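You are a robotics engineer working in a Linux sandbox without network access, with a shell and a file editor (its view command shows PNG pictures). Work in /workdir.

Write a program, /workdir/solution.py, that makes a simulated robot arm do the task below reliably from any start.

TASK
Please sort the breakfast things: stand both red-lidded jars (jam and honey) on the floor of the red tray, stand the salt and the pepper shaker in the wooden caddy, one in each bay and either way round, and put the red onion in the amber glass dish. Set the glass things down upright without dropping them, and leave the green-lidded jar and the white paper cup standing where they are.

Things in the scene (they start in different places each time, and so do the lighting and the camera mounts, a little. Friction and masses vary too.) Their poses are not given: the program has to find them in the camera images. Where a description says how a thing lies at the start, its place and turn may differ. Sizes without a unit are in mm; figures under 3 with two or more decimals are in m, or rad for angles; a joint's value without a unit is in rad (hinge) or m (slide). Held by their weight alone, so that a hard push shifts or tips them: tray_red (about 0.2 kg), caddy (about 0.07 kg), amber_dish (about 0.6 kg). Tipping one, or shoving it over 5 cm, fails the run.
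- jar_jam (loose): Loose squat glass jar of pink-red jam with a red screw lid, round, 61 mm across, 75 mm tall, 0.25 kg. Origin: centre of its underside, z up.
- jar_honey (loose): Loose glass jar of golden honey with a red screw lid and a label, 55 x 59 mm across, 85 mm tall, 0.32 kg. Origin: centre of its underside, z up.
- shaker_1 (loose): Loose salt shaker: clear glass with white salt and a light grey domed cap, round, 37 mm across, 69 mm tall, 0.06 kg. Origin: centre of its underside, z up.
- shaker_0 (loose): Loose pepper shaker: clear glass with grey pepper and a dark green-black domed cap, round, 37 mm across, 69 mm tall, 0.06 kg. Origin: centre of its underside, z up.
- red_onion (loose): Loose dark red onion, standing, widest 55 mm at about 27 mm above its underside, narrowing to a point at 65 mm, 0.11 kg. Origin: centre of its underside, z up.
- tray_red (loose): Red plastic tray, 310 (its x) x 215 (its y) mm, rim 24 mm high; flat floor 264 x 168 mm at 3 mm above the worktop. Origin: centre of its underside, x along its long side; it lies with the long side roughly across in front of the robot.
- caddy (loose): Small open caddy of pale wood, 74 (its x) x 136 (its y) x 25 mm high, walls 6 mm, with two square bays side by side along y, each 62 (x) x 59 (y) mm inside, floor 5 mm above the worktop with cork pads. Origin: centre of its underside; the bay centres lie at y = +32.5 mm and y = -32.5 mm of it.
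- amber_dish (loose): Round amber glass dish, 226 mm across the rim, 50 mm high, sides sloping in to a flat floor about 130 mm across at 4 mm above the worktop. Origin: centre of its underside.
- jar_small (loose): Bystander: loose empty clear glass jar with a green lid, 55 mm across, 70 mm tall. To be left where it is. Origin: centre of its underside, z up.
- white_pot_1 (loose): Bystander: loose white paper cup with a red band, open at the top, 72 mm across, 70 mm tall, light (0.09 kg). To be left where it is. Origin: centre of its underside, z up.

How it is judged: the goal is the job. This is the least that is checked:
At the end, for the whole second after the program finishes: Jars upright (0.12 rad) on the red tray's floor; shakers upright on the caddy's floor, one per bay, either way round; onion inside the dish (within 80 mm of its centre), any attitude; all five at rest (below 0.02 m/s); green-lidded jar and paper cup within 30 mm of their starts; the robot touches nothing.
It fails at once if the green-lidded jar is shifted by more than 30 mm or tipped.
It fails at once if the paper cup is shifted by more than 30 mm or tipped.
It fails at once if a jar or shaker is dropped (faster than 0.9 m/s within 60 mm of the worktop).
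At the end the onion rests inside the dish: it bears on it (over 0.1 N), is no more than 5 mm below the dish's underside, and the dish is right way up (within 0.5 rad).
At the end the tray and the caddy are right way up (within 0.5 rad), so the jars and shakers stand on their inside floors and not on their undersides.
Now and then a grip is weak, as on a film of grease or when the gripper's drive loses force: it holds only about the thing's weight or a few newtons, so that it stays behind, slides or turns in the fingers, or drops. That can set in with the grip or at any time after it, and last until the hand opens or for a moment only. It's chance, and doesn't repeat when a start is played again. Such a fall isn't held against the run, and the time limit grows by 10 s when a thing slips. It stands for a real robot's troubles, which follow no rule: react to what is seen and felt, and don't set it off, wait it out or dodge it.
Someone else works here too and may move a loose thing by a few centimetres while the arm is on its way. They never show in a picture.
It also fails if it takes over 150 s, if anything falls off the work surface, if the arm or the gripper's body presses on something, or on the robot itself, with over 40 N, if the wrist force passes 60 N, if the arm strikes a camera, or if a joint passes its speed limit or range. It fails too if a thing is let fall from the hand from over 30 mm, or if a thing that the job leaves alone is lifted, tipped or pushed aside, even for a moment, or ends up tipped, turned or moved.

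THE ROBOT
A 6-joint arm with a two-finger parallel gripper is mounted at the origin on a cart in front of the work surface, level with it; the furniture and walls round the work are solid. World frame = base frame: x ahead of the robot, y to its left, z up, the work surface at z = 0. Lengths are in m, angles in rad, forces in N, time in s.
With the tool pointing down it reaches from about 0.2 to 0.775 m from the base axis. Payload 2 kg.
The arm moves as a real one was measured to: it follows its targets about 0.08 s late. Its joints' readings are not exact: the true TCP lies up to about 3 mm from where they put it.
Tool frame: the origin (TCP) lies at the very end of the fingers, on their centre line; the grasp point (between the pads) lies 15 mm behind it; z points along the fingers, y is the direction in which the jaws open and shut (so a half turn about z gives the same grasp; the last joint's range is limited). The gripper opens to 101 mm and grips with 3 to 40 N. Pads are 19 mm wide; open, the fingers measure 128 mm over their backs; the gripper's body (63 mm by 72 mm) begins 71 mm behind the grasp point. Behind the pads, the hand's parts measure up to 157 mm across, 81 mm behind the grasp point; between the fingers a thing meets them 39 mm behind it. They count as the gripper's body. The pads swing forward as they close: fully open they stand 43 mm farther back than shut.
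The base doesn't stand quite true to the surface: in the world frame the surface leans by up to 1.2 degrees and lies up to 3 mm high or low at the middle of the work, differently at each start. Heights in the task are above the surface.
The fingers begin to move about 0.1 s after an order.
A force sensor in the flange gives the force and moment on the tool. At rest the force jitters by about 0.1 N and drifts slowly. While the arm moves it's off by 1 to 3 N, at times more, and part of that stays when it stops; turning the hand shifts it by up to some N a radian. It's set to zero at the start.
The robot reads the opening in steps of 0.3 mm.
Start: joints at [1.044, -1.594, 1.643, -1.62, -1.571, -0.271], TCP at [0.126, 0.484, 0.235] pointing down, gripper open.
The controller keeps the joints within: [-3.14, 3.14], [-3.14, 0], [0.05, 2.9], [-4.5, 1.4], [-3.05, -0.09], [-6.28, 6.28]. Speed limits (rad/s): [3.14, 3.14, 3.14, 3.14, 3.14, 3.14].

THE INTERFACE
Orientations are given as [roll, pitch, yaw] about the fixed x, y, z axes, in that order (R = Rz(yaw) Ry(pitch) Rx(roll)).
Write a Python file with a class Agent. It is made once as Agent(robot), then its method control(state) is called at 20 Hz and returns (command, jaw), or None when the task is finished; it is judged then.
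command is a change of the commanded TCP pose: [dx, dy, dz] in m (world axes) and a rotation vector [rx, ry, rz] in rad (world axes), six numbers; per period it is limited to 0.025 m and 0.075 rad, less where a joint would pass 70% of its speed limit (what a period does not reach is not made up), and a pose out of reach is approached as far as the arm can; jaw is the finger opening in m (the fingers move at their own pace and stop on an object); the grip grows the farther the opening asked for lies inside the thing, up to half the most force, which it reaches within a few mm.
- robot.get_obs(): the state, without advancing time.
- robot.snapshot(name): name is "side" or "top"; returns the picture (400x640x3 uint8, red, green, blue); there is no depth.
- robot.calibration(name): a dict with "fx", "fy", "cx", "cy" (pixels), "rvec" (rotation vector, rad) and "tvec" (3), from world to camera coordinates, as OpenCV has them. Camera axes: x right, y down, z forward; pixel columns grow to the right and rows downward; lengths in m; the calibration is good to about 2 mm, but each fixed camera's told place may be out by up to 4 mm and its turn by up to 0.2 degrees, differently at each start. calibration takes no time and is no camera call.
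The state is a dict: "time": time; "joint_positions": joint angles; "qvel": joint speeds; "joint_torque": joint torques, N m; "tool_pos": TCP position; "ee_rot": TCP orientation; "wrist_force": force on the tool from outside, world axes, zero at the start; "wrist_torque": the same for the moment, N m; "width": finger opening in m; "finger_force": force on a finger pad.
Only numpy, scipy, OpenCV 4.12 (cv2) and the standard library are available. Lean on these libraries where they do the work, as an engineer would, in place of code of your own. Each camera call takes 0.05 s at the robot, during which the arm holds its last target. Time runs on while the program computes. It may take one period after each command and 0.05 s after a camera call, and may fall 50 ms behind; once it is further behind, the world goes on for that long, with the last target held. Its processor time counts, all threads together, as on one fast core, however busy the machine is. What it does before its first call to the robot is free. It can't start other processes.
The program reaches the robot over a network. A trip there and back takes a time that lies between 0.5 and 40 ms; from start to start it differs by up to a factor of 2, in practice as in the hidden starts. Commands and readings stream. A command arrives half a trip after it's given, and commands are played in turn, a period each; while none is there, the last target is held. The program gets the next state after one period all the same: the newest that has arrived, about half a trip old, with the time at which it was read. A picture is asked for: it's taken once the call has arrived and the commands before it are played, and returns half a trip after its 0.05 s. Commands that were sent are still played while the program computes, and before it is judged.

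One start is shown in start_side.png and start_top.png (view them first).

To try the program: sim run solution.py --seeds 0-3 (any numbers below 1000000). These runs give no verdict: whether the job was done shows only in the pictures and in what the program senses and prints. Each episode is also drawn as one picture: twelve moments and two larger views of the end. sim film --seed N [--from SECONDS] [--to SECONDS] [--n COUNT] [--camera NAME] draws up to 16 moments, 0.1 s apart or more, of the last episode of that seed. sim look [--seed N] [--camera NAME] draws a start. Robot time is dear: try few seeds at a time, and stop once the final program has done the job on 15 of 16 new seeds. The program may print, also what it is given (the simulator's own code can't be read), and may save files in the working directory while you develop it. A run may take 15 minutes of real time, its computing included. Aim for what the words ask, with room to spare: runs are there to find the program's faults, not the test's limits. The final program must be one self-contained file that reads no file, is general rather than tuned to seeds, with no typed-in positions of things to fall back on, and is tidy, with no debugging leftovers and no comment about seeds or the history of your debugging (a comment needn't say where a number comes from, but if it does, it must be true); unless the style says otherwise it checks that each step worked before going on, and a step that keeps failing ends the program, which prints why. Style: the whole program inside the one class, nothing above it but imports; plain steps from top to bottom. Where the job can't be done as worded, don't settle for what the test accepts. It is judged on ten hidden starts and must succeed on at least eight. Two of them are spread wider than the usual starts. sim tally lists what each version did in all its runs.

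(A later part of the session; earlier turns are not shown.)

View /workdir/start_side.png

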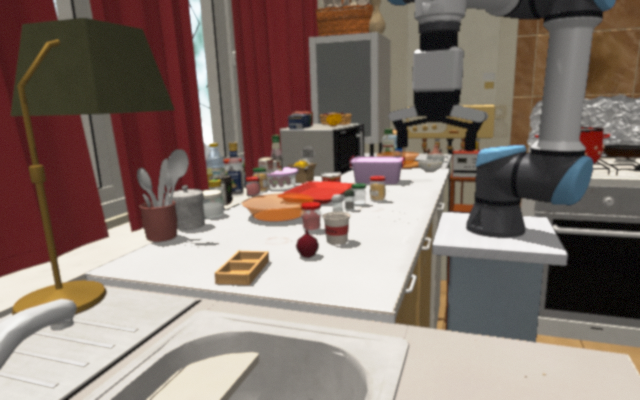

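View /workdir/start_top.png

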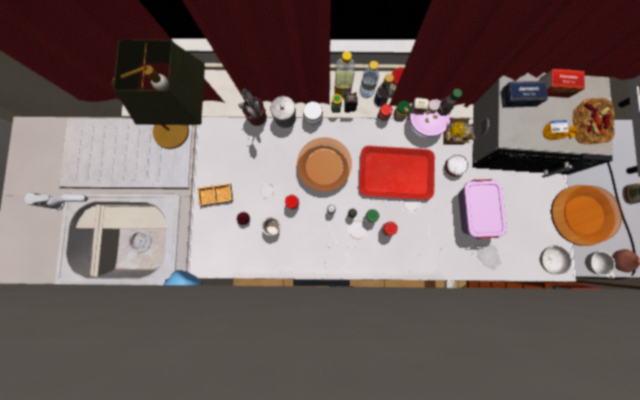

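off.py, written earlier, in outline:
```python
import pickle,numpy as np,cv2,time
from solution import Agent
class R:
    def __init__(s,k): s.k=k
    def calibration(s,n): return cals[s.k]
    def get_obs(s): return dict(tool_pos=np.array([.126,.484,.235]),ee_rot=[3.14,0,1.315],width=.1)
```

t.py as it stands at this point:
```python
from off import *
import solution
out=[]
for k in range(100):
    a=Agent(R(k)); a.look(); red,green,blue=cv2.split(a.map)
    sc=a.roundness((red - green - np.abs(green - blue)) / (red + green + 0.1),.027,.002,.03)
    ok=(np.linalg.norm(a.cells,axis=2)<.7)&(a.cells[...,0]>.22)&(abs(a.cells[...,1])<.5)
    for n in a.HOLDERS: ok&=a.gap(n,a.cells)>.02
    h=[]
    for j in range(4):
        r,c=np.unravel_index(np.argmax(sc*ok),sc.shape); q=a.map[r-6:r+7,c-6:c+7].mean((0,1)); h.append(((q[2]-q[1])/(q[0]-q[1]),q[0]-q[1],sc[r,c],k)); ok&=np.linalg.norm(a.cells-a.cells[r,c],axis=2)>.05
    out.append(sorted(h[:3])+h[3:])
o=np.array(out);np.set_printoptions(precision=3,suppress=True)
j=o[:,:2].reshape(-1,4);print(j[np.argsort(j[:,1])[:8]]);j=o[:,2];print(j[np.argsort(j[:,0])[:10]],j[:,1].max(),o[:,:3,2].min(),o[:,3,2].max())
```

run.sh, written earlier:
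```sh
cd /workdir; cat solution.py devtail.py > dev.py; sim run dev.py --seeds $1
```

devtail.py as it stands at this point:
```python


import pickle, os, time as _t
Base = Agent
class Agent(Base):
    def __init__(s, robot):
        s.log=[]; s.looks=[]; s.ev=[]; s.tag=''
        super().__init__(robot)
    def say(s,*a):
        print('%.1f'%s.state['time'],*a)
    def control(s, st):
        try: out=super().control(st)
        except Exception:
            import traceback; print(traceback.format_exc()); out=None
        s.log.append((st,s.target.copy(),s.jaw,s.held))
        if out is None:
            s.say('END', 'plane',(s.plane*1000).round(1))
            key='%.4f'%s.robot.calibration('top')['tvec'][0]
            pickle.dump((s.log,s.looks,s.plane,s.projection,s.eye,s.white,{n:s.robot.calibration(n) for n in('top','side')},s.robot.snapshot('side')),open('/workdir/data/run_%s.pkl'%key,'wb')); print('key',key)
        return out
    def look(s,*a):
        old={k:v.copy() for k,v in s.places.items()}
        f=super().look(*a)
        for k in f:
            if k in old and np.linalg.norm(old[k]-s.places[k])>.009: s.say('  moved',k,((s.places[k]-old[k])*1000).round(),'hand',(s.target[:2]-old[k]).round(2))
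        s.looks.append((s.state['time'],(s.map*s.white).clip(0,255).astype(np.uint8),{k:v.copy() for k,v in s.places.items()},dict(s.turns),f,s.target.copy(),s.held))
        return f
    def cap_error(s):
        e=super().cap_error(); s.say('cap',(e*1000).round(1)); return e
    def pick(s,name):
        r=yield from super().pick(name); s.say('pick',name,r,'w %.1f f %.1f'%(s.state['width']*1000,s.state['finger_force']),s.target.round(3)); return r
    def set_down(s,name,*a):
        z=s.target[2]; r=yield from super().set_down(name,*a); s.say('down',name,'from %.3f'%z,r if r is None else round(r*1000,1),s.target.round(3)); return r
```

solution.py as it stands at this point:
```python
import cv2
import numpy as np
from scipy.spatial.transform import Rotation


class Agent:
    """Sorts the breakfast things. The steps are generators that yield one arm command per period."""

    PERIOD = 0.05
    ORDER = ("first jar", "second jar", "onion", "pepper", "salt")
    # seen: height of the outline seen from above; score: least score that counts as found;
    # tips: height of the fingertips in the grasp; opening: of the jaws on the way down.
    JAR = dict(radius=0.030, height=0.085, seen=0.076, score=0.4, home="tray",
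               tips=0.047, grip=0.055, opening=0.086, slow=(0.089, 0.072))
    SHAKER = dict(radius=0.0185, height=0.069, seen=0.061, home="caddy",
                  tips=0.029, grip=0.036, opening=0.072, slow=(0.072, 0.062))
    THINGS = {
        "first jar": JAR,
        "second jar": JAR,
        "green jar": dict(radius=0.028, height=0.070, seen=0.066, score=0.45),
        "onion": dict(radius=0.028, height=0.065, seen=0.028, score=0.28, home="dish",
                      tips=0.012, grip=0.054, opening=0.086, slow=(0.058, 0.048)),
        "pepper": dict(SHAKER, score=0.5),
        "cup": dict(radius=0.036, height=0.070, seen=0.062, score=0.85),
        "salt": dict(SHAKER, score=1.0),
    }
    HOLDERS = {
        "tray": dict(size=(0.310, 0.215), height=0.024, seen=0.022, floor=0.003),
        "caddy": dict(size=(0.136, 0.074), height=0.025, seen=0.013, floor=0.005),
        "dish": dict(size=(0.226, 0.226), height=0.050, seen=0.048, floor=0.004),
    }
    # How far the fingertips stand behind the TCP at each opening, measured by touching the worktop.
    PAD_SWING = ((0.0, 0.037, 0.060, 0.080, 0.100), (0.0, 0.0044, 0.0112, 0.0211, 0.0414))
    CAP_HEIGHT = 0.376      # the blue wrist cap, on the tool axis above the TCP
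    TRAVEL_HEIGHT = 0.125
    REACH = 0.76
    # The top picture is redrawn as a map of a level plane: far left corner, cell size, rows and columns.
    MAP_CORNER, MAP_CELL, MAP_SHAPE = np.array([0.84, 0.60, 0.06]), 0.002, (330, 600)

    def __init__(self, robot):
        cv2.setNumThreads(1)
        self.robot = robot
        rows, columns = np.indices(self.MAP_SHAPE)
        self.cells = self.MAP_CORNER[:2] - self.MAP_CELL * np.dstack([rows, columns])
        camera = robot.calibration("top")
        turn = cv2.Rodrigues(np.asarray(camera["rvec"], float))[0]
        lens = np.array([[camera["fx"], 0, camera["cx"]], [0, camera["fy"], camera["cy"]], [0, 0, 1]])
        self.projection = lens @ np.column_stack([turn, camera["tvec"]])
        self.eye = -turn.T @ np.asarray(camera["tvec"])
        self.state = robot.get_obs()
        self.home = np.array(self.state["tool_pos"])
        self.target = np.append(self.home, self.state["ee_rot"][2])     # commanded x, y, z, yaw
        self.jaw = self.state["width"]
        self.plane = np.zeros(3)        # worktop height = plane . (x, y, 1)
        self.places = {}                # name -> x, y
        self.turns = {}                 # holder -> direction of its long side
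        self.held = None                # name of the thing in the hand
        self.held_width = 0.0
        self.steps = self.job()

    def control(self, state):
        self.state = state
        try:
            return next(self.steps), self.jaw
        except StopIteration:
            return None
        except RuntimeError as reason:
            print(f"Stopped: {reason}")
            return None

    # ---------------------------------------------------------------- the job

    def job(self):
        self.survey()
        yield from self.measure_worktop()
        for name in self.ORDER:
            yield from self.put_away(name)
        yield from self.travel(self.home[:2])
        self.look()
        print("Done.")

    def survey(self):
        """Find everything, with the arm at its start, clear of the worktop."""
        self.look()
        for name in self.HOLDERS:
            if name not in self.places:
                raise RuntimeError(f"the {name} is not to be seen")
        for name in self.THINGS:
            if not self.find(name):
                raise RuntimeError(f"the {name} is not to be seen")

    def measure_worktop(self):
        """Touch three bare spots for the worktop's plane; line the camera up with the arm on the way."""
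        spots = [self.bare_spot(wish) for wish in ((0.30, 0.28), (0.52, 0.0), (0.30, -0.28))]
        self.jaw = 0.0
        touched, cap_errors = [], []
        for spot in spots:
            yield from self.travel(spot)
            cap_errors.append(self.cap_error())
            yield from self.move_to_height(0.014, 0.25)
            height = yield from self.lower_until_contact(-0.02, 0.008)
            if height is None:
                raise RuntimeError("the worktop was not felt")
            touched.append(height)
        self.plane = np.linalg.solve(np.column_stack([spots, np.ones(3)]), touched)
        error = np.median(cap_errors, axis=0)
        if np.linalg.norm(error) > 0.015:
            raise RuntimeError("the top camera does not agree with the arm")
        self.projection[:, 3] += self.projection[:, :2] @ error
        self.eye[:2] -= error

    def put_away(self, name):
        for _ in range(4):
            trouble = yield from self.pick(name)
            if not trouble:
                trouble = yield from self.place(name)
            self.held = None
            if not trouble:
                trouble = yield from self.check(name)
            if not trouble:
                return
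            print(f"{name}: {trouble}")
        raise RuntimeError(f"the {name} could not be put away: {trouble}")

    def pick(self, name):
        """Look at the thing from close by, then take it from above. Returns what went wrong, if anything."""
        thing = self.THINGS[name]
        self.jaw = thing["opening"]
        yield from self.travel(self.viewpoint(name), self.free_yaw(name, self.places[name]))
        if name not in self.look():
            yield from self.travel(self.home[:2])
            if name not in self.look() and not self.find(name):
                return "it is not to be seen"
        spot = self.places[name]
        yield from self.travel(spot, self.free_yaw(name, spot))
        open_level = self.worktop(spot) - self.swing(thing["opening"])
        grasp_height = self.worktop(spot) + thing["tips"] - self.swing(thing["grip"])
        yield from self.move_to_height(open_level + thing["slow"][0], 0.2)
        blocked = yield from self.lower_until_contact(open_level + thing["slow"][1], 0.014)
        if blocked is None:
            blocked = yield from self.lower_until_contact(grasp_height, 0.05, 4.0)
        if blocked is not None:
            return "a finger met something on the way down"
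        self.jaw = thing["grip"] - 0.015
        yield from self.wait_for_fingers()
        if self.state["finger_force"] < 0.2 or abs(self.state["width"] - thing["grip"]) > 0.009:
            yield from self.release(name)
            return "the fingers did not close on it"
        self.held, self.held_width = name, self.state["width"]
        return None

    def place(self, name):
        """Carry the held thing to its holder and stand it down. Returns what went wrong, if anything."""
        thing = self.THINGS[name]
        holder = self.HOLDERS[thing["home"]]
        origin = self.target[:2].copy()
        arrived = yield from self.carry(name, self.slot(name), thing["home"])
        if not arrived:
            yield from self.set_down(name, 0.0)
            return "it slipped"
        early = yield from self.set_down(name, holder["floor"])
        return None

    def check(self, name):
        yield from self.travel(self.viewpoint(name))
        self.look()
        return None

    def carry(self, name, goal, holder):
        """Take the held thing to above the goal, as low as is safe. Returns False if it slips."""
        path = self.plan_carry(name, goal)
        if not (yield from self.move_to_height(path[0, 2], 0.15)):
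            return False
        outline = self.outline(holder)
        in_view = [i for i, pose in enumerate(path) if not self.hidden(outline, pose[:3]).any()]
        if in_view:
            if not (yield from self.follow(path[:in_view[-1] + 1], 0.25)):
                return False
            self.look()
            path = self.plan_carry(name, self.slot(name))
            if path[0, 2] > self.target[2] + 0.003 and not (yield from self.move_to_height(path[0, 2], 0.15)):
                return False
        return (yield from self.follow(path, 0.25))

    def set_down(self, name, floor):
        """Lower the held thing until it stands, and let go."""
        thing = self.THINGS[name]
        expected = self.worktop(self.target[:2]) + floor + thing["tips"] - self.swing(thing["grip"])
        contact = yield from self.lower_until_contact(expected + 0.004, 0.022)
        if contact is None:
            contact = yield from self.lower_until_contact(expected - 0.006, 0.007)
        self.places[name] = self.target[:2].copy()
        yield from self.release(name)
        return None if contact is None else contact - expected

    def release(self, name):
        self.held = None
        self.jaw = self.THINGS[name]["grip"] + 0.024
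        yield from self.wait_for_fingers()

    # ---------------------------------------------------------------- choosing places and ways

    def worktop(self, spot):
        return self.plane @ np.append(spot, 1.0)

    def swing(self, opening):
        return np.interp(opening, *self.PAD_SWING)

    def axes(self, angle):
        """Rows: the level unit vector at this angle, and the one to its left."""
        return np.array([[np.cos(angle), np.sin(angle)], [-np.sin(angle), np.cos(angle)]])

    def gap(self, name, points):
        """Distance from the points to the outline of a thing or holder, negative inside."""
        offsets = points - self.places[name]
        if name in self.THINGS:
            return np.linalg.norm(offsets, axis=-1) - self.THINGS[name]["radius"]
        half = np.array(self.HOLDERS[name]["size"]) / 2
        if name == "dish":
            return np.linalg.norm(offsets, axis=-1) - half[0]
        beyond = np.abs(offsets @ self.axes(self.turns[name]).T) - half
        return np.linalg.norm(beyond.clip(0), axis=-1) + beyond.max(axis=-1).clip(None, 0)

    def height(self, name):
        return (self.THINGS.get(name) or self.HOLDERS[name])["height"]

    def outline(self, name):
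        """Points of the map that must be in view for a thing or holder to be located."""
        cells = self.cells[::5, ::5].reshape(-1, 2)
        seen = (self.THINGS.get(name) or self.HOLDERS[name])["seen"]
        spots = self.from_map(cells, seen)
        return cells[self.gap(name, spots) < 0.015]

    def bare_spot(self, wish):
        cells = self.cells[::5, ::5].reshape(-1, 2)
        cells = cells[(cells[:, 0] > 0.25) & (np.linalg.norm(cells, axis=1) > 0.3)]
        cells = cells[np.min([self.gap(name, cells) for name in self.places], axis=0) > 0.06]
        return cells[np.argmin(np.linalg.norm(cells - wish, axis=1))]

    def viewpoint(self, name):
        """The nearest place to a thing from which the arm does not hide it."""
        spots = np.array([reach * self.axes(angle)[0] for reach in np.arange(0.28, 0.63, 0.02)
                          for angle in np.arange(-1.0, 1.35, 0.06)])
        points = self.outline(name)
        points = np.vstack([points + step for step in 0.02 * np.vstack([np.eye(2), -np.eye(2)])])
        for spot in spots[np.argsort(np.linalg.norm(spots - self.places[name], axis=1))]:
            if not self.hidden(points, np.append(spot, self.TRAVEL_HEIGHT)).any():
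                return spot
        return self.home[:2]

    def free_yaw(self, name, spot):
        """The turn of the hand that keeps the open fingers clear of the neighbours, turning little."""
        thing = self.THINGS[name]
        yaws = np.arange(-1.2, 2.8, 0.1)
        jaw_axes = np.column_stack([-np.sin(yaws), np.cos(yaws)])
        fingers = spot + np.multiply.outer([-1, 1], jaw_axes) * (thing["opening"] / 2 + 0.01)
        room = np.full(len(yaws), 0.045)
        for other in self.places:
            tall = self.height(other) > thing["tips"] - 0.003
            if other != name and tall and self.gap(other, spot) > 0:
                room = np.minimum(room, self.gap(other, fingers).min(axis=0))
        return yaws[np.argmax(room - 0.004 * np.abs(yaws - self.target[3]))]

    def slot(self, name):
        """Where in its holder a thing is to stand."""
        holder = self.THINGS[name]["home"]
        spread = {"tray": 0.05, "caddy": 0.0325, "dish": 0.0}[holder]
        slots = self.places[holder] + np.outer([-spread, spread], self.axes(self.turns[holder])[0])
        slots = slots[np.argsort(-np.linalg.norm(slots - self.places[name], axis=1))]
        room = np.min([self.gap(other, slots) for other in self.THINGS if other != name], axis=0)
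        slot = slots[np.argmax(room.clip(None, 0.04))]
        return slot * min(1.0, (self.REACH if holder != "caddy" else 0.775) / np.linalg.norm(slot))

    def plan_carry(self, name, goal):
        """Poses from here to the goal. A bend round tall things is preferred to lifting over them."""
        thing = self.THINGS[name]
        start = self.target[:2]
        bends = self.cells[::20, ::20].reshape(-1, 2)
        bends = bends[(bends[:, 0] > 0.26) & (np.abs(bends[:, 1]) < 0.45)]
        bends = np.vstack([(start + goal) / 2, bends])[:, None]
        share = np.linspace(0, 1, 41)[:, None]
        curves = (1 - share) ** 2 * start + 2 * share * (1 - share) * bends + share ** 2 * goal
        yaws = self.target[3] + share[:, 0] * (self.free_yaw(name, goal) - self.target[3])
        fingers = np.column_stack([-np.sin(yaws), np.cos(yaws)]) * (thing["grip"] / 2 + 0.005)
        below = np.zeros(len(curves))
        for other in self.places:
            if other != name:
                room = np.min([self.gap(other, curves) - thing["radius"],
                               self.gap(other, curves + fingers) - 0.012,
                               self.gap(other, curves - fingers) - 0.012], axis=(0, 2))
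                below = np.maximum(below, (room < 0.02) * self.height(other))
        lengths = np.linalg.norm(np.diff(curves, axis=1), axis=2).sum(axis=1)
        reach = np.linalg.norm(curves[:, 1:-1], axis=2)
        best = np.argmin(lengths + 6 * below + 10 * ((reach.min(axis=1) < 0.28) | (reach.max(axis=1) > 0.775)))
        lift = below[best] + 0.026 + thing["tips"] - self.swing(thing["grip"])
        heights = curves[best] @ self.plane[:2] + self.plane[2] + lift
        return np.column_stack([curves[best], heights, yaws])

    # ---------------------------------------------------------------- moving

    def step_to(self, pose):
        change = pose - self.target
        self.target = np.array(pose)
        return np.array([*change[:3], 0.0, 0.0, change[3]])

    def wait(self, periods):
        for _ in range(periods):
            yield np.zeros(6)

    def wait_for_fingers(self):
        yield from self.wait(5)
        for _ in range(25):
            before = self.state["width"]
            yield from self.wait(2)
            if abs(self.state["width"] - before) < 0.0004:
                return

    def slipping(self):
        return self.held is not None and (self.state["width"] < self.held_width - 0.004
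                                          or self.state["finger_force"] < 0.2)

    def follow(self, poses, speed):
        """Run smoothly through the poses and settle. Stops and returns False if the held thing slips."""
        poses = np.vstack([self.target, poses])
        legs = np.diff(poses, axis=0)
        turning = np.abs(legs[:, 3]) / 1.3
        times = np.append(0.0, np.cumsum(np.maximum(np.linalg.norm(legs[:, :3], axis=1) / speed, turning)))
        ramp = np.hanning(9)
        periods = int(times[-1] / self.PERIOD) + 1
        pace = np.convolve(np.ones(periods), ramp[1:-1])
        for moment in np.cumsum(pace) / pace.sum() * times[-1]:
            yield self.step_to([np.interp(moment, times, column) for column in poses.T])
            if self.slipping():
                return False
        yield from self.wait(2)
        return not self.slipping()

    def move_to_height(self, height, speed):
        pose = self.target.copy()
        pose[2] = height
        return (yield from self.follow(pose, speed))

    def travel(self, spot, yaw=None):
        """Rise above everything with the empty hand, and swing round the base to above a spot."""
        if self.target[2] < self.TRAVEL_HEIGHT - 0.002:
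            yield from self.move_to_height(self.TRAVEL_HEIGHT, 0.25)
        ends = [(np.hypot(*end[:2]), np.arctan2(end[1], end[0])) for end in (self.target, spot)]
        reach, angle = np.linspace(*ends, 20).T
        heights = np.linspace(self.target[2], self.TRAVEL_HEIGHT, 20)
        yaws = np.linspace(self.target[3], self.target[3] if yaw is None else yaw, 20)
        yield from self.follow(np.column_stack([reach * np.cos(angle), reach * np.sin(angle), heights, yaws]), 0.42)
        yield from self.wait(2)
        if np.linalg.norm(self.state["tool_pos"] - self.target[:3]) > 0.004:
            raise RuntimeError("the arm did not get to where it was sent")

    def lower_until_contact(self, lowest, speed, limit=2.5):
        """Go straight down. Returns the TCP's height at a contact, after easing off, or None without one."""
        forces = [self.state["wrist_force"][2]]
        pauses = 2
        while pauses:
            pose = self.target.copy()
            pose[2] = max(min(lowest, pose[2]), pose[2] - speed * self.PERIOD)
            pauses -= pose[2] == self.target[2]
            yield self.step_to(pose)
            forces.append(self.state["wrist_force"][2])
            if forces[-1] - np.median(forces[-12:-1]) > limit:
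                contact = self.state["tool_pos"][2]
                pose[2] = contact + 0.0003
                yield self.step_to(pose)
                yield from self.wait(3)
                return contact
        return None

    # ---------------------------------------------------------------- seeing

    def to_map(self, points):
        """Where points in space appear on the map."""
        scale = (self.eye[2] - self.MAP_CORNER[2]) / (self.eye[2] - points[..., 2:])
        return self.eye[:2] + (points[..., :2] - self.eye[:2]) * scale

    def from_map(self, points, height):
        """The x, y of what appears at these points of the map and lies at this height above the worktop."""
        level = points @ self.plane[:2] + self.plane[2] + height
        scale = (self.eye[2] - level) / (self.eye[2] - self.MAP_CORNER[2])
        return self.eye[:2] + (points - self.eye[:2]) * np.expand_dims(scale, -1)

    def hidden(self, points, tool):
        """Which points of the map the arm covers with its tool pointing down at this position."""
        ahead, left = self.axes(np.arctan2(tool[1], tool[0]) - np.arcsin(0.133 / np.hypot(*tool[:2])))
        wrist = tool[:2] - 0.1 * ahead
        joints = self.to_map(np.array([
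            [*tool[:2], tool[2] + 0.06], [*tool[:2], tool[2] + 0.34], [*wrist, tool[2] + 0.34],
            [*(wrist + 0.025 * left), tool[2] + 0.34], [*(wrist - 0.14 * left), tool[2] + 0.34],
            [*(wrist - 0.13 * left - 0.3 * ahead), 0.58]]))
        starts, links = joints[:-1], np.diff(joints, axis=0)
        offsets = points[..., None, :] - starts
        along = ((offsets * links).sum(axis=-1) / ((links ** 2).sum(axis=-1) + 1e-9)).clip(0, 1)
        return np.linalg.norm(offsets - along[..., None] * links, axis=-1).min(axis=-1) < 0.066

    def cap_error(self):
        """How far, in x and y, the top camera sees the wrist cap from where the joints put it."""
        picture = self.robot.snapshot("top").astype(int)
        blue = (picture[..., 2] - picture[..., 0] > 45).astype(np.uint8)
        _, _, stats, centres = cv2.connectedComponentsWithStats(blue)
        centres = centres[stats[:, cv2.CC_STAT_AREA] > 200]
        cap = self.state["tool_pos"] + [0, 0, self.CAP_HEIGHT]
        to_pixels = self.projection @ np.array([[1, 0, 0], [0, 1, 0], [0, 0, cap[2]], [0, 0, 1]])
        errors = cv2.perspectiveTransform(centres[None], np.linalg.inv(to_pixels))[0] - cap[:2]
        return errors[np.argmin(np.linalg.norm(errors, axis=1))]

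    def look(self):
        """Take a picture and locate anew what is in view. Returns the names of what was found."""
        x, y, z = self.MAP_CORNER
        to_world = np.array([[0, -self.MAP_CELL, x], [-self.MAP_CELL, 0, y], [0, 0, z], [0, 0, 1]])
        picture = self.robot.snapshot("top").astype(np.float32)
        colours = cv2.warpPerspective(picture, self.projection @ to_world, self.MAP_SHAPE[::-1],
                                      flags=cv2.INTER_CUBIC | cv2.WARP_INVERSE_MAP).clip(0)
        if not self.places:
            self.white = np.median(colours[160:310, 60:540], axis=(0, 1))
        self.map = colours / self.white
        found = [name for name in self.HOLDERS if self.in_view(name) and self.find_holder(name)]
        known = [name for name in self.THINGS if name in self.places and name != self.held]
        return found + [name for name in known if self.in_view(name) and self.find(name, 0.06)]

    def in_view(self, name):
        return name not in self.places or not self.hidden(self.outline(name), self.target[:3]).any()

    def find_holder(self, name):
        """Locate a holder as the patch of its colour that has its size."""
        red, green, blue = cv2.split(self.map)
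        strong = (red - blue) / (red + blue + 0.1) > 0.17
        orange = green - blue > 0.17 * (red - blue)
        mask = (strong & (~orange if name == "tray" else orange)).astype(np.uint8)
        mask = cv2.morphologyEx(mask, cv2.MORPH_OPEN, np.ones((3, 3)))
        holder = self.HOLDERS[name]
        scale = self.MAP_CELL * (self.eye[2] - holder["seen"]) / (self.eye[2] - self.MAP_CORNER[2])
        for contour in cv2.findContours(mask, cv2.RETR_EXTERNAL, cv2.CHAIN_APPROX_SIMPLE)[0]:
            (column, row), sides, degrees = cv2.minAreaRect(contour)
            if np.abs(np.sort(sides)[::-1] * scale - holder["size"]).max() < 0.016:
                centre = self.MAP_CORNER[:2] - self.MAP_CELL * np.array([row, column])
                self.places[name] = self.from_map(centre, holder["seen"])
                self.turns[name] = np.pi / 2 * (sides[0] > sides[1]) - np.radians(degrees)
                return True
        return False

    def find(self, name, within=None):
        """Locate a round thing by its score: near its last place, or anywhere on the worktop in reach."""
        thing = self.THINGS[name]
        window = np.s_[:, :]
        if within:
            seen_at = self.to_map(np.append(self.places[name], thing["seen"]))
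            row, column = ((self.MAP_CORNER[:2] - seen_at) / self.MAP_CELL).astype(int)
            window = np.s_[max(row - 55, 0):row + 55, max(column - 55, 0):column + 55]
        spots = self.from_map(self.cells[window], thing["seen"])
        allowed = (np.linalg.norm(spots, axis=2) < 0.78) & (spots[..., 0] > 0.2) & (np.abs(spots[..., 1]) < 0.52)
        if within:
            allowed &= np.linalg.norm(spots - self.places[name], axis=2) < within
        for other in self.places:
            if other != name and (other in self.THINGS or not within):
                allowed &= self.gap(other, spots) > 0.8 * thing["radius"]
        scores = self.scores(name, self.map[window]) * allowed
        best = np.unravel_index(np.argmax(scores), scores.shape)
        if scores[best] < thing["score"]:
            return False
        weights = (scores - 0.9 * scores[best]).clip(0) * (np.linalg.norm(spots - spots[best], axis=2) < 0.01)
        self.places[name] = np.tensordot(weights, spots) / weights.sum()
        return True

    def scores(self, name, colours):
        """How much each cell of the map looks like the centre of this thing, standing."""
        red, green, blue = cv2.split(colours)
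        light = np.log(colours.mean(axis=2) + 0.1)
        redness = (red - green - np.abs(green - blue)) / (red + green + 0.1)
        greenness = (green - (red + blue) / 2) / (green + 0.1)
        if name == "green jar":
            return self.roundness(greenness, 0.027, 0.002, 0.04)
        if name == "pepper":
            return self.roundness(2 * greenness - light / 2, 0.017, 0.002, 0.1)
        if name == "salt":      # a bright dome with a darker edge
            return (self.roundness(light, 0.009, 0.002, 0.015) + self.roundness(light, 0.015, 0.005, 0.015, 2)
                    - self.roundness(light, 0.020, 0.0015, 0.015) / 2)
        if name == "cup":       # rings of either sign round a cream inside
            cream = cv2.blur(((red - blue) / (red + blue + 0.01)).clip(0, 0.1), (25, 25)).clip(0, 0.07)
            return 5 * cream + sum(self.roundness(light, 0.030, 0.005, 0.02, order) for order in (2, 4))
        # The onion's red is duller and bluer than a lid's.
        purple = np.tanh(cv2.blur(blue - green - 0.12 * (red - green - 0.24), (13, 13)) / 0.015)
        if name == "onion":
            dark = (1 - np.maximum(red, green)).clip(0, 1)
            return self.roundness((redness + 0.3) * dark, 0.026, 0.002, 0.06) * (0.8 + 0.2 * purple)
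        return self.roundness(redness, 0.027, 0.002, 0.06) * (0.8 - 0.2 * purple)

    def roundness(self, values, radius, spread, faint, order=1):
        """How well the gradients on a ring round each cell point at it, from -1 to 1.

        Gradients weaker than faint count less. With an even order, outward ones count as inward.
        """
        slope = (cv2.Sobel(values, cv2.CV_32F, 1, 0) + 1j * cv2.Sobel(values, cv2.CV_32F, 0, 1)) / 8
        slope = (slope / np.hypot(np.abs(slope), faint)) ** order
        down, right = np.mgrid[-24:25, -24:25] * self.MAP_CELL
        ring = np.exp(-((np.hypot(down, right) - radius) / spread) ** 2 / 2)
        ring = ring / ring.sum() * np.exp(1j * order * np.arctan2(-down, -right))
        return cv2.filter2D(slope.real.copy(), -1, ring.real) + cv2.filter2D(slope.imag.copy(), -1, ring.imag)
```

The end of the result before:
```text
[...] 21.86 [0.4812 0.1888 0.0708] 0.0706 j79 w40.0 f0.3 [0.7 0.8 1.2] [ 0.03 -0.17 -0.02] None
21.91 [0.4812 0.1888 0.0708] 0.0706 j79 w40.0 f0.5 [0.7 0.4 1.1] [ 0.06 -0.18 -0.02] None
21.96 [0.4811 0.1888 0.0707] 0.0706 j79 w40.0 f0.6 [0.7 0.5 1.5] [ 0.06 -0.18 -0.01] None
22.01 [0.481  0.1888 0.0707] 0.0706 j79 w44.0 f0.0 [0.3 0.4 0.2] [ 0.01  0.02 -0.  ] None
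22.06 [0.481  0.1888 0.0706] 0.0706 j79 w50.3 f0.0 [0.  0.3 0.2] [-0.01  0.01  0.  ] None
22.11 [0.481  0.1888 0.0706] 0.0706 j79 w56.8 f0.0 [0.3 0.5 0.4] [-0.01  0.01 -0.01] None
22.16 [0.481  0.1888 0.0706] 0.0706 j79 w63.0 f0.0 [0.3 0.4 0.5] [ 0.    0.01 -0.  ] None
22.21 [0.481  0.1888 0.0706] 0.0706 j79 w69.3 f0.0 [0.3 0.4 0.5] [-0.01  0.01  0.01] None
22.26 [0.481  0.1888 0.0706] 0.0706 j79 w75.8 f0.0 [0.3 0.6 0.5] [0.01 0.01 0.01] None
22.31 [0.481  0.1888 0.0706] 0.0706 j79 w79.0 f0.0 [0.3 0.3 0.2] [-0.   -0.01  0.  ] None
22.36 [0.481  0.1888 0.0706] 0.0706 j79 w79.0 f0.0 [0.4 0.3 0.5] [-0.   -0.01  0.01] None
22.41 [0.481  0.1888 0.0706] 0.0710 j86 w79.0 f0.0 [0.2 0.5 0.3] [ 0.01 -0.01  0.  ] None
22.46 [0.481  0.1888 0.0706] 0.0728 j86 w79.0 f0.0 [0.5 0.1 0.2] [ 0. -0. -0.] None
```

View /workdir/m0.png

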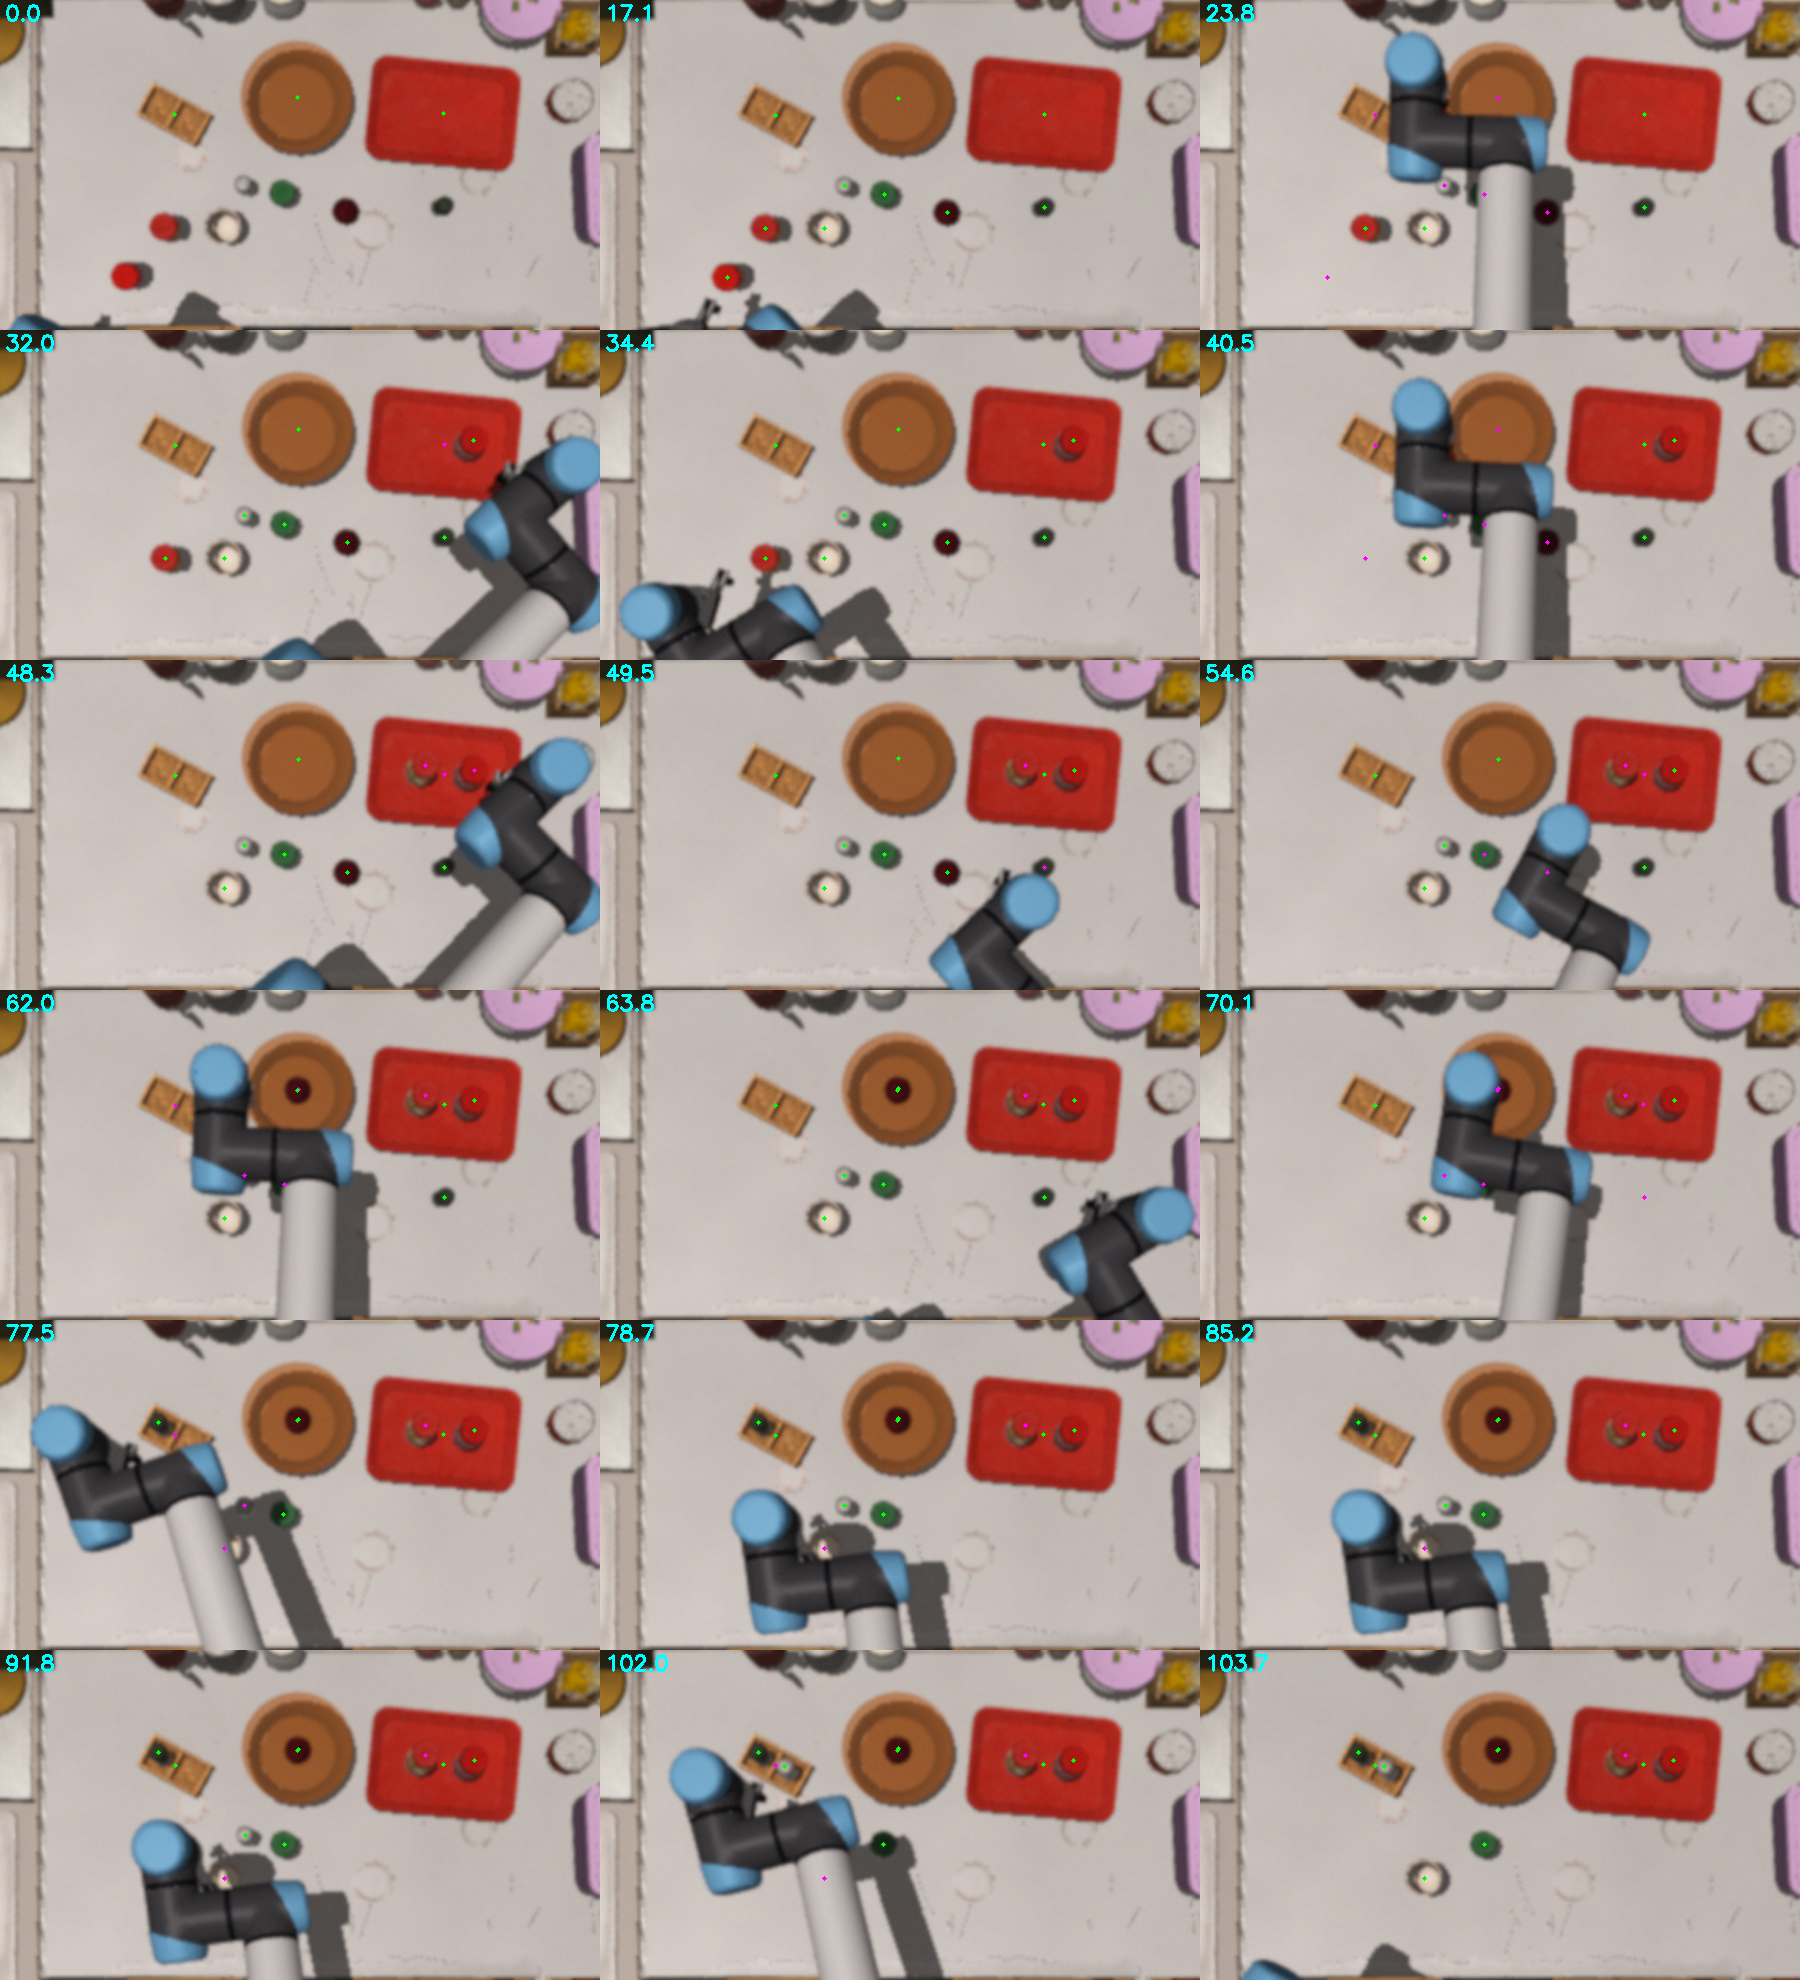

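```bash
cd /workdir; python3 - <<'E'
s=open('solution.py').read()
def sub(a,b,new):
    global s
    i=s.index(a); j=s.index(b,i); s=s[:i]+new+s[j:]
def rep(a,b):
    global s
    assert s.count(a)==1,a
    s=s.replace(a,b)
sub('    def job(self)','    def survey','''    def job(self):
        self.survey()
        yield from self.measure_worktop()
        to_do = self.ORDER
        for _ in range(3):
            for name in to_do:
                yield from self.put_away(name)
            yield from self.travel(self.park)
            found = self.look()
            to_do = [name for name in self.ORDER if name not in found or not self.at_home(name)]
            if not to_do:
                print("Done: all five things are in their places.")
                return
        raise RuntimeError(f"not in place at the last look: {', '.join(to_do)}")

''')
sub('    def put_away','    # ---------------------------------------------------------------- choosing','''    def put_away(self, name):
        yield from self.locate(name)
        for _ in range(6):
            if self.at_home(name):
                return
            trouble = yield from self.pick(name)
            if not trouble:
                trouble = yield from self.place(name)
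            if trouble:
                print(f"{name}: {trouble}")
            yield from self.locate(name)
        if not self.at_home(name):
            raise RuntimeError(f"the {name} is still not in the {self.THINGS[name]['home']} after six tries")

    def locate(self, name):
        """Look at a thing from close by, or failing that with the arm out of the way."""
        yaw = None if self.at_home(name) else self.free_yaw(name, self.places[name])
        yield from self.travel(self.viewpoint(name), yaw)
        if name in self.look():
            return
        yield from self.travel(self.park)
        if name not in self.look() and not self.find(name, 0.12) and not self.find(name):
            raise RuntimeError(f"the {name} is not to be seen standing anywhere")

    def pick(self, name):
        """Take a thing from above. Returns what went wrong, if anything."""
        thing, spot = self.THINGS[name], self.places[name]
        self.jaw = thing["opening"]
        yield from self.travel(spot, self.free_yaw(name, spot))
        # Slowly while the fingertips pass the thing's top, in case it has been moved since the look.
        open_level = self.floor(spot) - self.swing(thing["opening"])
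        yield from self.move_to_height(open_level + thing["slow"][0], 0.2)
        blocked = yield from self.lower_until_contact(open_level + thing["slow"][1], 0.014)
        if blocked is None:
            blocked = yield from self.lower_until_contact(self.grasp_height(name, spot), 0.04)
        if blocked is not None:
            return "a finger met something on the way down"
        self.jaw = thing["grip"] - 0.015
        yield from self.wait_for_fingers()
        if abs(self.state["width"] - thing["grip"]) > 0.009:
            yield from self.release(name)
            return "the fingers did not close on it"
        self.held, self.held_width = name, self.state["width"]
        return None

    def place(self, name):
        """Carry the held thing to its holder and stand it down. Returns what went wrong, if anything."""
        holder = self.THINGS[name]["home"]
        origin = self.target[:2].copy()
        path, clear = self.plan_carry(name, self.slot(name))
        secure = yield from self.move_to_height(path[0, 2], 0.15, self.grip_weak)
        # The holder may have been moved: look at it from the last point of the way that leaves it in view.
        outline = self.outline(holder)
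        views = [i for i, pose in enumerate(path) if not self.hidden(outline, pose[:3]).any()]
        if secure and views:
            secure = yield from self.follow(path[:views[-1] + 1], 0.25, self.grip_weak)
        if secure and views:
            self.look()
            if np.linalg.norm(self.slot(name) - path[-1, :2]) > 0.002:
                path, clear = self.plan_carry(name, self.slot(name))
                secure = yield from self.move_to_height(path[0, 2], 0.15, self.grip_weak)
        if secure:
            secure = yield from self.follow(path[self.nearest(path):], 0.25, self.grip_weak)
        if not secure:
            yield from self.rescue(name, path, clear)
            return "it slipped"
        early = yield from self.set_down(name)
        if holder == "caddy" and early > 0.014 and not self.dropped():
            path, _ = self.plan_carry(name, origin)
            yield from self.move_to_height(path[0, 2], 0.15, self.dropped)
            yield from self.follow(path, 0.25, self.dropped)
            yield from self.set_down(name)
            yield from self.release(name)
            return "it met the caddy's wall and was taken back"
        dropped = self.dropped()
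        yield from self.release(name)
        return "it slipped" if dropped else None

    def rescue(self, name, path, clear):
        """The grip is failing: stand the thing down at the nearest clear point of the way."""
        here = self.nearest(path)
        stops = np.flatnonzero(clear)
        stop = stops[np.argmin(np.abs(stops - here))]
        if stop != here:
            way = 1 if stop > here else -1
            yield from self.follow(path[np.arange(here, stop + way, way)], 0.15, self.dropped)
        yield from self.set_down(name)
        yield from self.release(name)

    def set_down(self, name):
        """Lower the held thing until it stands. Returns how much earlier than expected it touched."""
        expected = self.grasp_height(name, self.target[:2])
        contact = yield from self.lower_until_contact(expected + 0.005, 0.02)
        if contact is None:
            contact = yield from self.lower_until_contact(expected - 0.004, 0.007)
        return 0.0 if contact is None else contact - expected

    def release(self, name):
        self.held = None
        self.places[name] = self.target[:2].copy()
        self.jaw = self.THINGS[name]["grip"] + 0.024
        yield from self.wait_for_fingers()

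    def grip_weak(self):
        return self.state["finger_force"] < 10 or self.state["width"] < self.held_width - 0.005

    def dropped(self):
        return self.held is not None and self.state["width"] < self.jaw + 0.003

    def at_home(self, name):
        holder = self.THINGS[name]["home"]
        along, across = np.abs(self.axes(self.turns[holder]) @ (self.places[name] - self.places[holder]))
        if holder == "tray":
            return along < 0.097 and across < 0.050
        if holder == "caddy":
            return abs(along - self.BAY) < 0.015 and across < 0.016
        return np.hypot(along, across) < 0.06

''')
rep('''    def swing(self''','''    def floor(self, spot):
        """Height of what a thing stands on at this spot: the worktop or a holder's floor."""
        floors = [holder["floor"] for name, holder in self.HOLDERS.items() if self.gap(name, spot) < 0]
        return self.plane @ np.append(spot, 1.0) + max(floors, default=0.0)

    def grasp_height(self, name, spot):
        thing = self.THINGS[name]
        return self.floor(spot) + thing["tips"] - self.swing(thing["grip"])

    def nearest(self, path):
        return np.argmin(np.linalg.norm(path[:, :2] - self.target[:2], axis=1))

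    def swing(self''')
rep('''    def worktop(self, spot):
        return self.plane @ np.append(spot, 1.0)

''','')
s=s.replace('self.home[:2]','self.park').replace('self.home = np.array(self.state["tool_pos"])','self.park = np.array(self.state["tool_pos"][:2])').replace('np.append(self.home, self.state["ee_rot"][2])','np.append(self.state["tool_pos"], self.state["ee_rot"][2])')
rep('"caddy": 0.0325','"caddy": self.BAY')
rep('    REACH = 0.76\n','    REACH = 0.76\n    BAY = 0.0325            # from the caddy\'s centre to a bay\'s\n')
rep('self.move_to_height(0.014, 0.25)','self.move_to_height(0.016, 0.25)')
sub('        below = np.zeros(len(curves))','    # ---------------------------------------------------------------- moving','''        below = np.zeros(curves.shape[:2])
        for other in self.places:
            if other != name:
                room = np.min([self.gap(other, curves) - thing["radius"],
                               self.gap(other, curves + fingers) - 0.012,
                               self.gap(other, curves - fingers) - 0.012], axis=0)
                below = np.maximum(below, (room < 0.015) * self.height(other))
        lengths = np.linalg.norm(np.diff(curves, axis=1), axis=2).sum(axis=1)
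        reach = np.linalg.norm(curves[:, 1:-1], axis=2)
        unreachable = (reach.min(axis=1) < 0.28) | (reach.max(axis=1) > 0.775)
        best = np.argmin(lengths * (1 + 20 * below.mean(axis=1)) + 6 * below.max(axis=1) + 10 * unreachable)
        lift = max(below[best].max() + 0.02, 0.042) + thing["tips"] - self.swing(thing["grip"])
        heights = curves[best] @ self.plane[:2] + self.plane[2] + lift
        clear = below[best] == 0
        clear[[0, -1]] = True
        return np.column_stack([curves[best], heights, yaws]), clear

''')
rep('''Poses from here to the goal. A bend round tall things is preferred to lifting over them."""''','''Poses from here to the goal, and at which of them the thing could be stood down.

        The way bends round tall things where it can, so that the thing is carried low.
        """''')
sub('    def slipping','    def travel','''    def follow(self, poses, speed, stop_if=lambda: False):
        """Run smoothly through the poses and settle. Returns False if stopped on the way."""
        poses = np.vstack([self.target, poses])
        legs = np.diff(poses, axis=0)
        durations = np.maximum(np.linalg.norm(legs[:, :3], axis=1) / speed, np.abs(legs[:, 3]) / 1.3)
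        times = np.append(0.0, np.cumsum(durations))
        pace = np.convolve(np.ones(int(times[-1] / self.PERIOD) + 1), np.hanning(9)[1:-1])
        for moment in np.cumsum(np.append(pace, [0, 0])) / pace.sum() * times[-1]:
            if stop_if():
                return False
            yield self.step_to([np.interp(moment, times, column) for column in poses.T])
        return True

    def move_to_height(self, height, speed, stop_if=lambda: False):
        return (yield from self.follow([*self.target[:2], height, self.target[3]], speed, stop_if))

''')
sub('    def lower_until_contact','    # ---------------------------------------------------------------- seeing','''    def lower_until_contact(self, lowest, speed):
        """Go straight down. Returns the TCP's height at a contact, or None without one.

        The force reading wanders while the arm moves, so a contact counts only if it is felt again.
        """
        while True:
            contact = yield from self.lower_until_force(lowest, speed)
            if contact is None:
                return None
            contact = yield from self.lower_until_force(contact - 0.002, 0.005)
            if contact is not None:
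                return contact

    def lower_until_force(self, lowest, speed):
        forces = [self.state["wrist_force"][2]]
        heights = np.append(np.arange(self.target[2], lowest, -speed * self.PERIOD)[1:], [lowest] * 3)
        for height in np.minimum(heights, self.target[2]):
            if self.dropped():
                break
            yield self.step_to([*self.target[:2], height, self.target[3]])
            forces.append(self.state["wrist_force"][2])
            if forces[-1] - np.median(forces[-12:-1]) > 3.0:
                contact = self.state["tool_pos"][2]
                yield self.step_to([*self.target[:2], contact + 0.0004, self.target[3]])
                yield from self.wait(4)
                return contact
        return None

''')
rep('''        if scores[best] < thing["score"]:
''','''        # Against the red tray only half of a lid's edge shows.
        on_tray = thing is self.JAR and self.gap("tray", spots[best]) < 0
        if scores[best] < thing["score"] * (0.5 if on_tray else 1.0):
''')
open('solution.py','w').write(s)
s=open('devtail.py').read()
s=s.replace("    def cap_error(s):\n        e=super().cap_error(); s.say('cap',(e*1000).round(1)); return e\n","""    def rescue(s,name,path,clear):
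        s.say('RESCUE',name,'at',s.nearest(path),'z %.3f w %.1f f %.1f'%(s.target[2],s.state['width']*1000,s.state['finger_force'])); yield from super().rescue(name,path,clear)
    def release(s,name):
        if s.dropped(): s.say('DROPPED',name,s.target.round(3))
        yield from super().release(name)
""").replace("r if r is None else round(r*1000,1),s.target.round(3))","round(r*1000,1),'f %.0f'%s.state['finger_force'])").replace(",s.target.round(3)); return r","); return r")
open('devtail.py','w').write(s)
E
cat > t.py <<'E'
from off import *
mx={}
for k in range(0,100,2):
    a=Agent(R(k)); a.survey()
    for n in('first jar','onion','pepper','salt'):
        sc=a.scores(n,a.map)
        for h in a.HOLDERS: mx.setdefault((n,h),[]).append(sc[a.gap(h,a.cells)<(-.045 if h=='tray' and 'jar' in n else .02)].max())
for k,v in mx.items(): print(k,np.round(np.percentile(v,[50,90,100]),2))
E
python3 t.py; bash run.sh 2-5
```

```text
('first jar', 'tray') [0.15 0.29 0.37]
('first jar', 'caddy') [0.11 0.19 0.24]
('first jar', 'dish') [0.07 0.08 0.11]
('onion', 'tray') [0.12 0.16 0.2 ]
('onion', 'caddy') [0.07 0.08 0.19]
('onion', 'dish') [0.08 0.11 0.19]
('pepper', 'tray') [0.3  0.39 0.57]
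('pepper', 'caddy') [0.26 0.29 0.34]
('pepper', 'dish') [0.15 0.26 0.3 ]
('salt', 'tray') [0.67 0.8  0.9 ]
('salt', 'caddy') [1.01 1.12 1.23]
('salt', 'dish') [0.69 0.84 1.05]
seed 2: ran (132.89 s, 0.69 s of it while the program computed)
  peaks (forces smoothed over 0.04 s; joint_speed as a share of its limit): {'wrist_N': 24.95, 'joint_speed': 0.36}; upsets: ['jar_jam was moved 19 mm at 7.5 s']
  printed:
    19.6   moved first jar [ 14. -12.] hand [-0.1  -0.05]
    23.4 pick first jar None w 56.8 f 17.4
    32.2 down first jar from 0.113 2.0 f 21
    40.0 pick second jar None w 54.0 f 18.1
    47.7 down second jar from 0.112 1.3 f 21
    49.7   moved second jar [-39.  45.] hand [-0.14  0.01]
    50.8   moved second jar [ 41. -43.] hand [-0.21 -0.17]
    54.5 pick onion None w 52.8 f 16.8
    61.6 down onion from 0.074 2.7 f 23
    63.9   moved second jar [ -1. -60.] hand [-0.03 -0.19]
    65.1   moved second jar [ 48. -34.] hand [-0.27  0.03]
    68.8 pick pepper None w 36.1 f 17.6
    75.8 down pepper from 0.066 0.4 f 19
    82.3 pick salt None w 36.1 f 18.2
    88.1 down salt from 0.067 0.1 f 19
    94.8   moved second jar [-58.   2.] hand [-0.12  0.06]
    99.2 pick second jar the fingers did not close on it w 79.0 f 0.0
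    second jar: the fingers did not close on it
    100.8   moved second jar [57. -2.] hand [-0.12  0.07]
    105.4 pick second jar the fingers did not close on it w 79.0 f 0.0
    second jar: the fingers did not close on it
    107.0   moved second jar [-58.   2.] hand [-0.12  0.07]
    111.4 pick second jar the fingers did not close on it w 79.0 f 0.0
    second jar: the fingers did not close on it
    113.0   moved second jar [57. -3.] hand [-0.12  0.07]
    117.6 pick second jar the fingers did not close on it w 79.0 f 0.0
    second jar: the fingers did not close on it
    119.2   moved second jar [-58.   3.] hand [-0.12  0.07]
    123.6 pick second jar the fingers did not close on it w 79.0 f 0.0
    second jar: the fingers did not close on it
    125.2   moved second jar [58. -4.] hand [-0.12  0.07]
    129.8 pick second jar the fingers did not close on it w 79.0 f 0.0
    second jar: the fingers did not close on it
    131.4   moved second jar [-57.   2.] hand [-0.12  0.07]
    Stopped: the second jar is still not in the tray after six tries
    131.4 END plane [ 6.1 13.3 -2.6]
    key 0.0213
seed 3: ran (128.92 s, 0.6 s of it while the program computed)
  peaks (forces smoothed over 0.04 s; joint_speed as a share of its limit): {'wrist_N': 25.88, 'joint_speed': 0.41}; upsets: ['jar_jam was moved 25 mm at 1.6 s']
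  printed:
    21.9   moved first jar [-12.  23.] hand [-0.11  0.07]
    25.5 pick first jar None w 58.2 f 17.7
    30.9 down first jar from 0.084 1.4 f 22
    38.1 pick second jar None w 52.8 f 19.6
    43.3 down second jar from 0.085 0.8 f 21
    45.3   moved second jar [-41.  42.] hand [-0.12  0.08]
    46.6   moved second jar [-50.  25.] hand [-0.34  0.18]
    50.4 pick onion None w 52.8 f 17.2
    59.1 down onion from 0.072 1.5 f 21
    66.1 pick pepper None w 36.1 f 17.6
    73.4 down pepper from 0.072 1.3 f 19
    80.3 pick salt None w 36.1 f 17.5
    86.1 down salt from 0.072 0.7 f 19
    95.6 pick second jar the fingers did not close on it w 79.0 f 0.0
    second jar: the fingers did not close on it
    101.6 pick second jar the fingers did not close on it w 79.0 f 0.0
    second jar: the fingers did not close on it
    107.7 pick second jar the fingers did not close on it w 79.0 f 0.0
    second jar: the fingers did not close on it
    113.8 pick second jar the fingers did not close on it w 79.0 f 0.0
    second jar: the fingers did not close on it
    119.8 pick second jar the fingers did not close on it w 79.0 f 0.0
    second jar: the fingers did not close on it
    125.9 pick second jar the fingers did not close on it w 79.0 f 0.0
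    second jar: the fingers did not close on it
    Stopped: the second jar is still not in the tray after six tries
    127.5 END plane [ 22.    5.7 -11.5]
    key 0.0149
seed 4: ran (93.18 s, 0.51 s of it while the program computed)
  peaks (forces smoothed over 0.04 s; joint_speed as a share of its limit): {'wrist_N': 25.83, 'joint_speed': 0.49}
  printed:
    22.0 pick first jar None w 55.4 f 19.4
    27.7 down first jar from 0.082 1.5 f 21
    35.4 pick second jar None w 57.4 f 18.7
    42.1 down second jar from 0.083 1.5 f 23
    44.1   moved second jar [-59.  -8.] hand [-0.14  0.04]
    48.5 pick second jar the fingers did not close on it w 79.0 f 0.0
    second jar: the fingers did not close on it
    50.1   moved second jar [59.  9.] hand [-0.13  0.04]
    54.8 pick onion None w 52.8 f 18.4
    61.4 down onion from 0.075 0.8 f 21
    69.1 pick pepper None w 36.1 f 17.7
    75.3 down pepper from 0.073 0.5 f 19
    77.3   moved cup [ 8. -5.] hand [ 0.05 -0.1 ]
    81.7 pick salt None w 36.1 f 18.4
    86.6 down salt from 0.073 0.4 f 19
    Done: all five things are in their places.
    91.8 END plane [-9.  -3.9  8.1]
    key 0.0129
seed 5: ran (96.9 s, 0.64 s of it while the program computed)
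  peaks (forces smoothed over 0.04 s; joint_speed as a share of its limit): {'wrist_N': 20.63, 'joint_speed': 0.37}
  printed:
    23.9 pick first jar None w 56.5 f 18.1
    30.4 down first jar from 0.076 2.2 f 21
    37.5 pick second jar None w 53.4 f 18.6
    42.6 down second jar from 0.078 1.0 f 21
    49.6 pick onion None w 52.3 f 21.0
    49.6 RESCUE onion at 0 z -0.002 w 52.5 f 9.7
    50.5 down onion from -0.002 0.0 f 7
    onion: it slipped
    56.4 pick onion None w 52.3 f 18.2
    65.6 down onion from 0.079 0.7 f 21
    73.2 pick pepper None w 36.1 f 17.8
    79.1 down pepper from 0.073 0.7 f 19
    85.8 pick salt None w 36.1 f 17.8
    91.5 down salt from 0.071 0.8 f 19
    Done: all five things are in their places.
    95.5 END plane [ 1.6 18.  -0.7]
    key 0.0136
seed 2 drawn, picture: /workdir/pics/film_9_2.png
seed 3 drawn, picture: /workdir/pics/film_9_3.png
seed 4 drawn, picture: /workdir/pics/film_9_4.png
seed 5 drawn, picture: /workdir/pics/film_9_5.png
4 run
```

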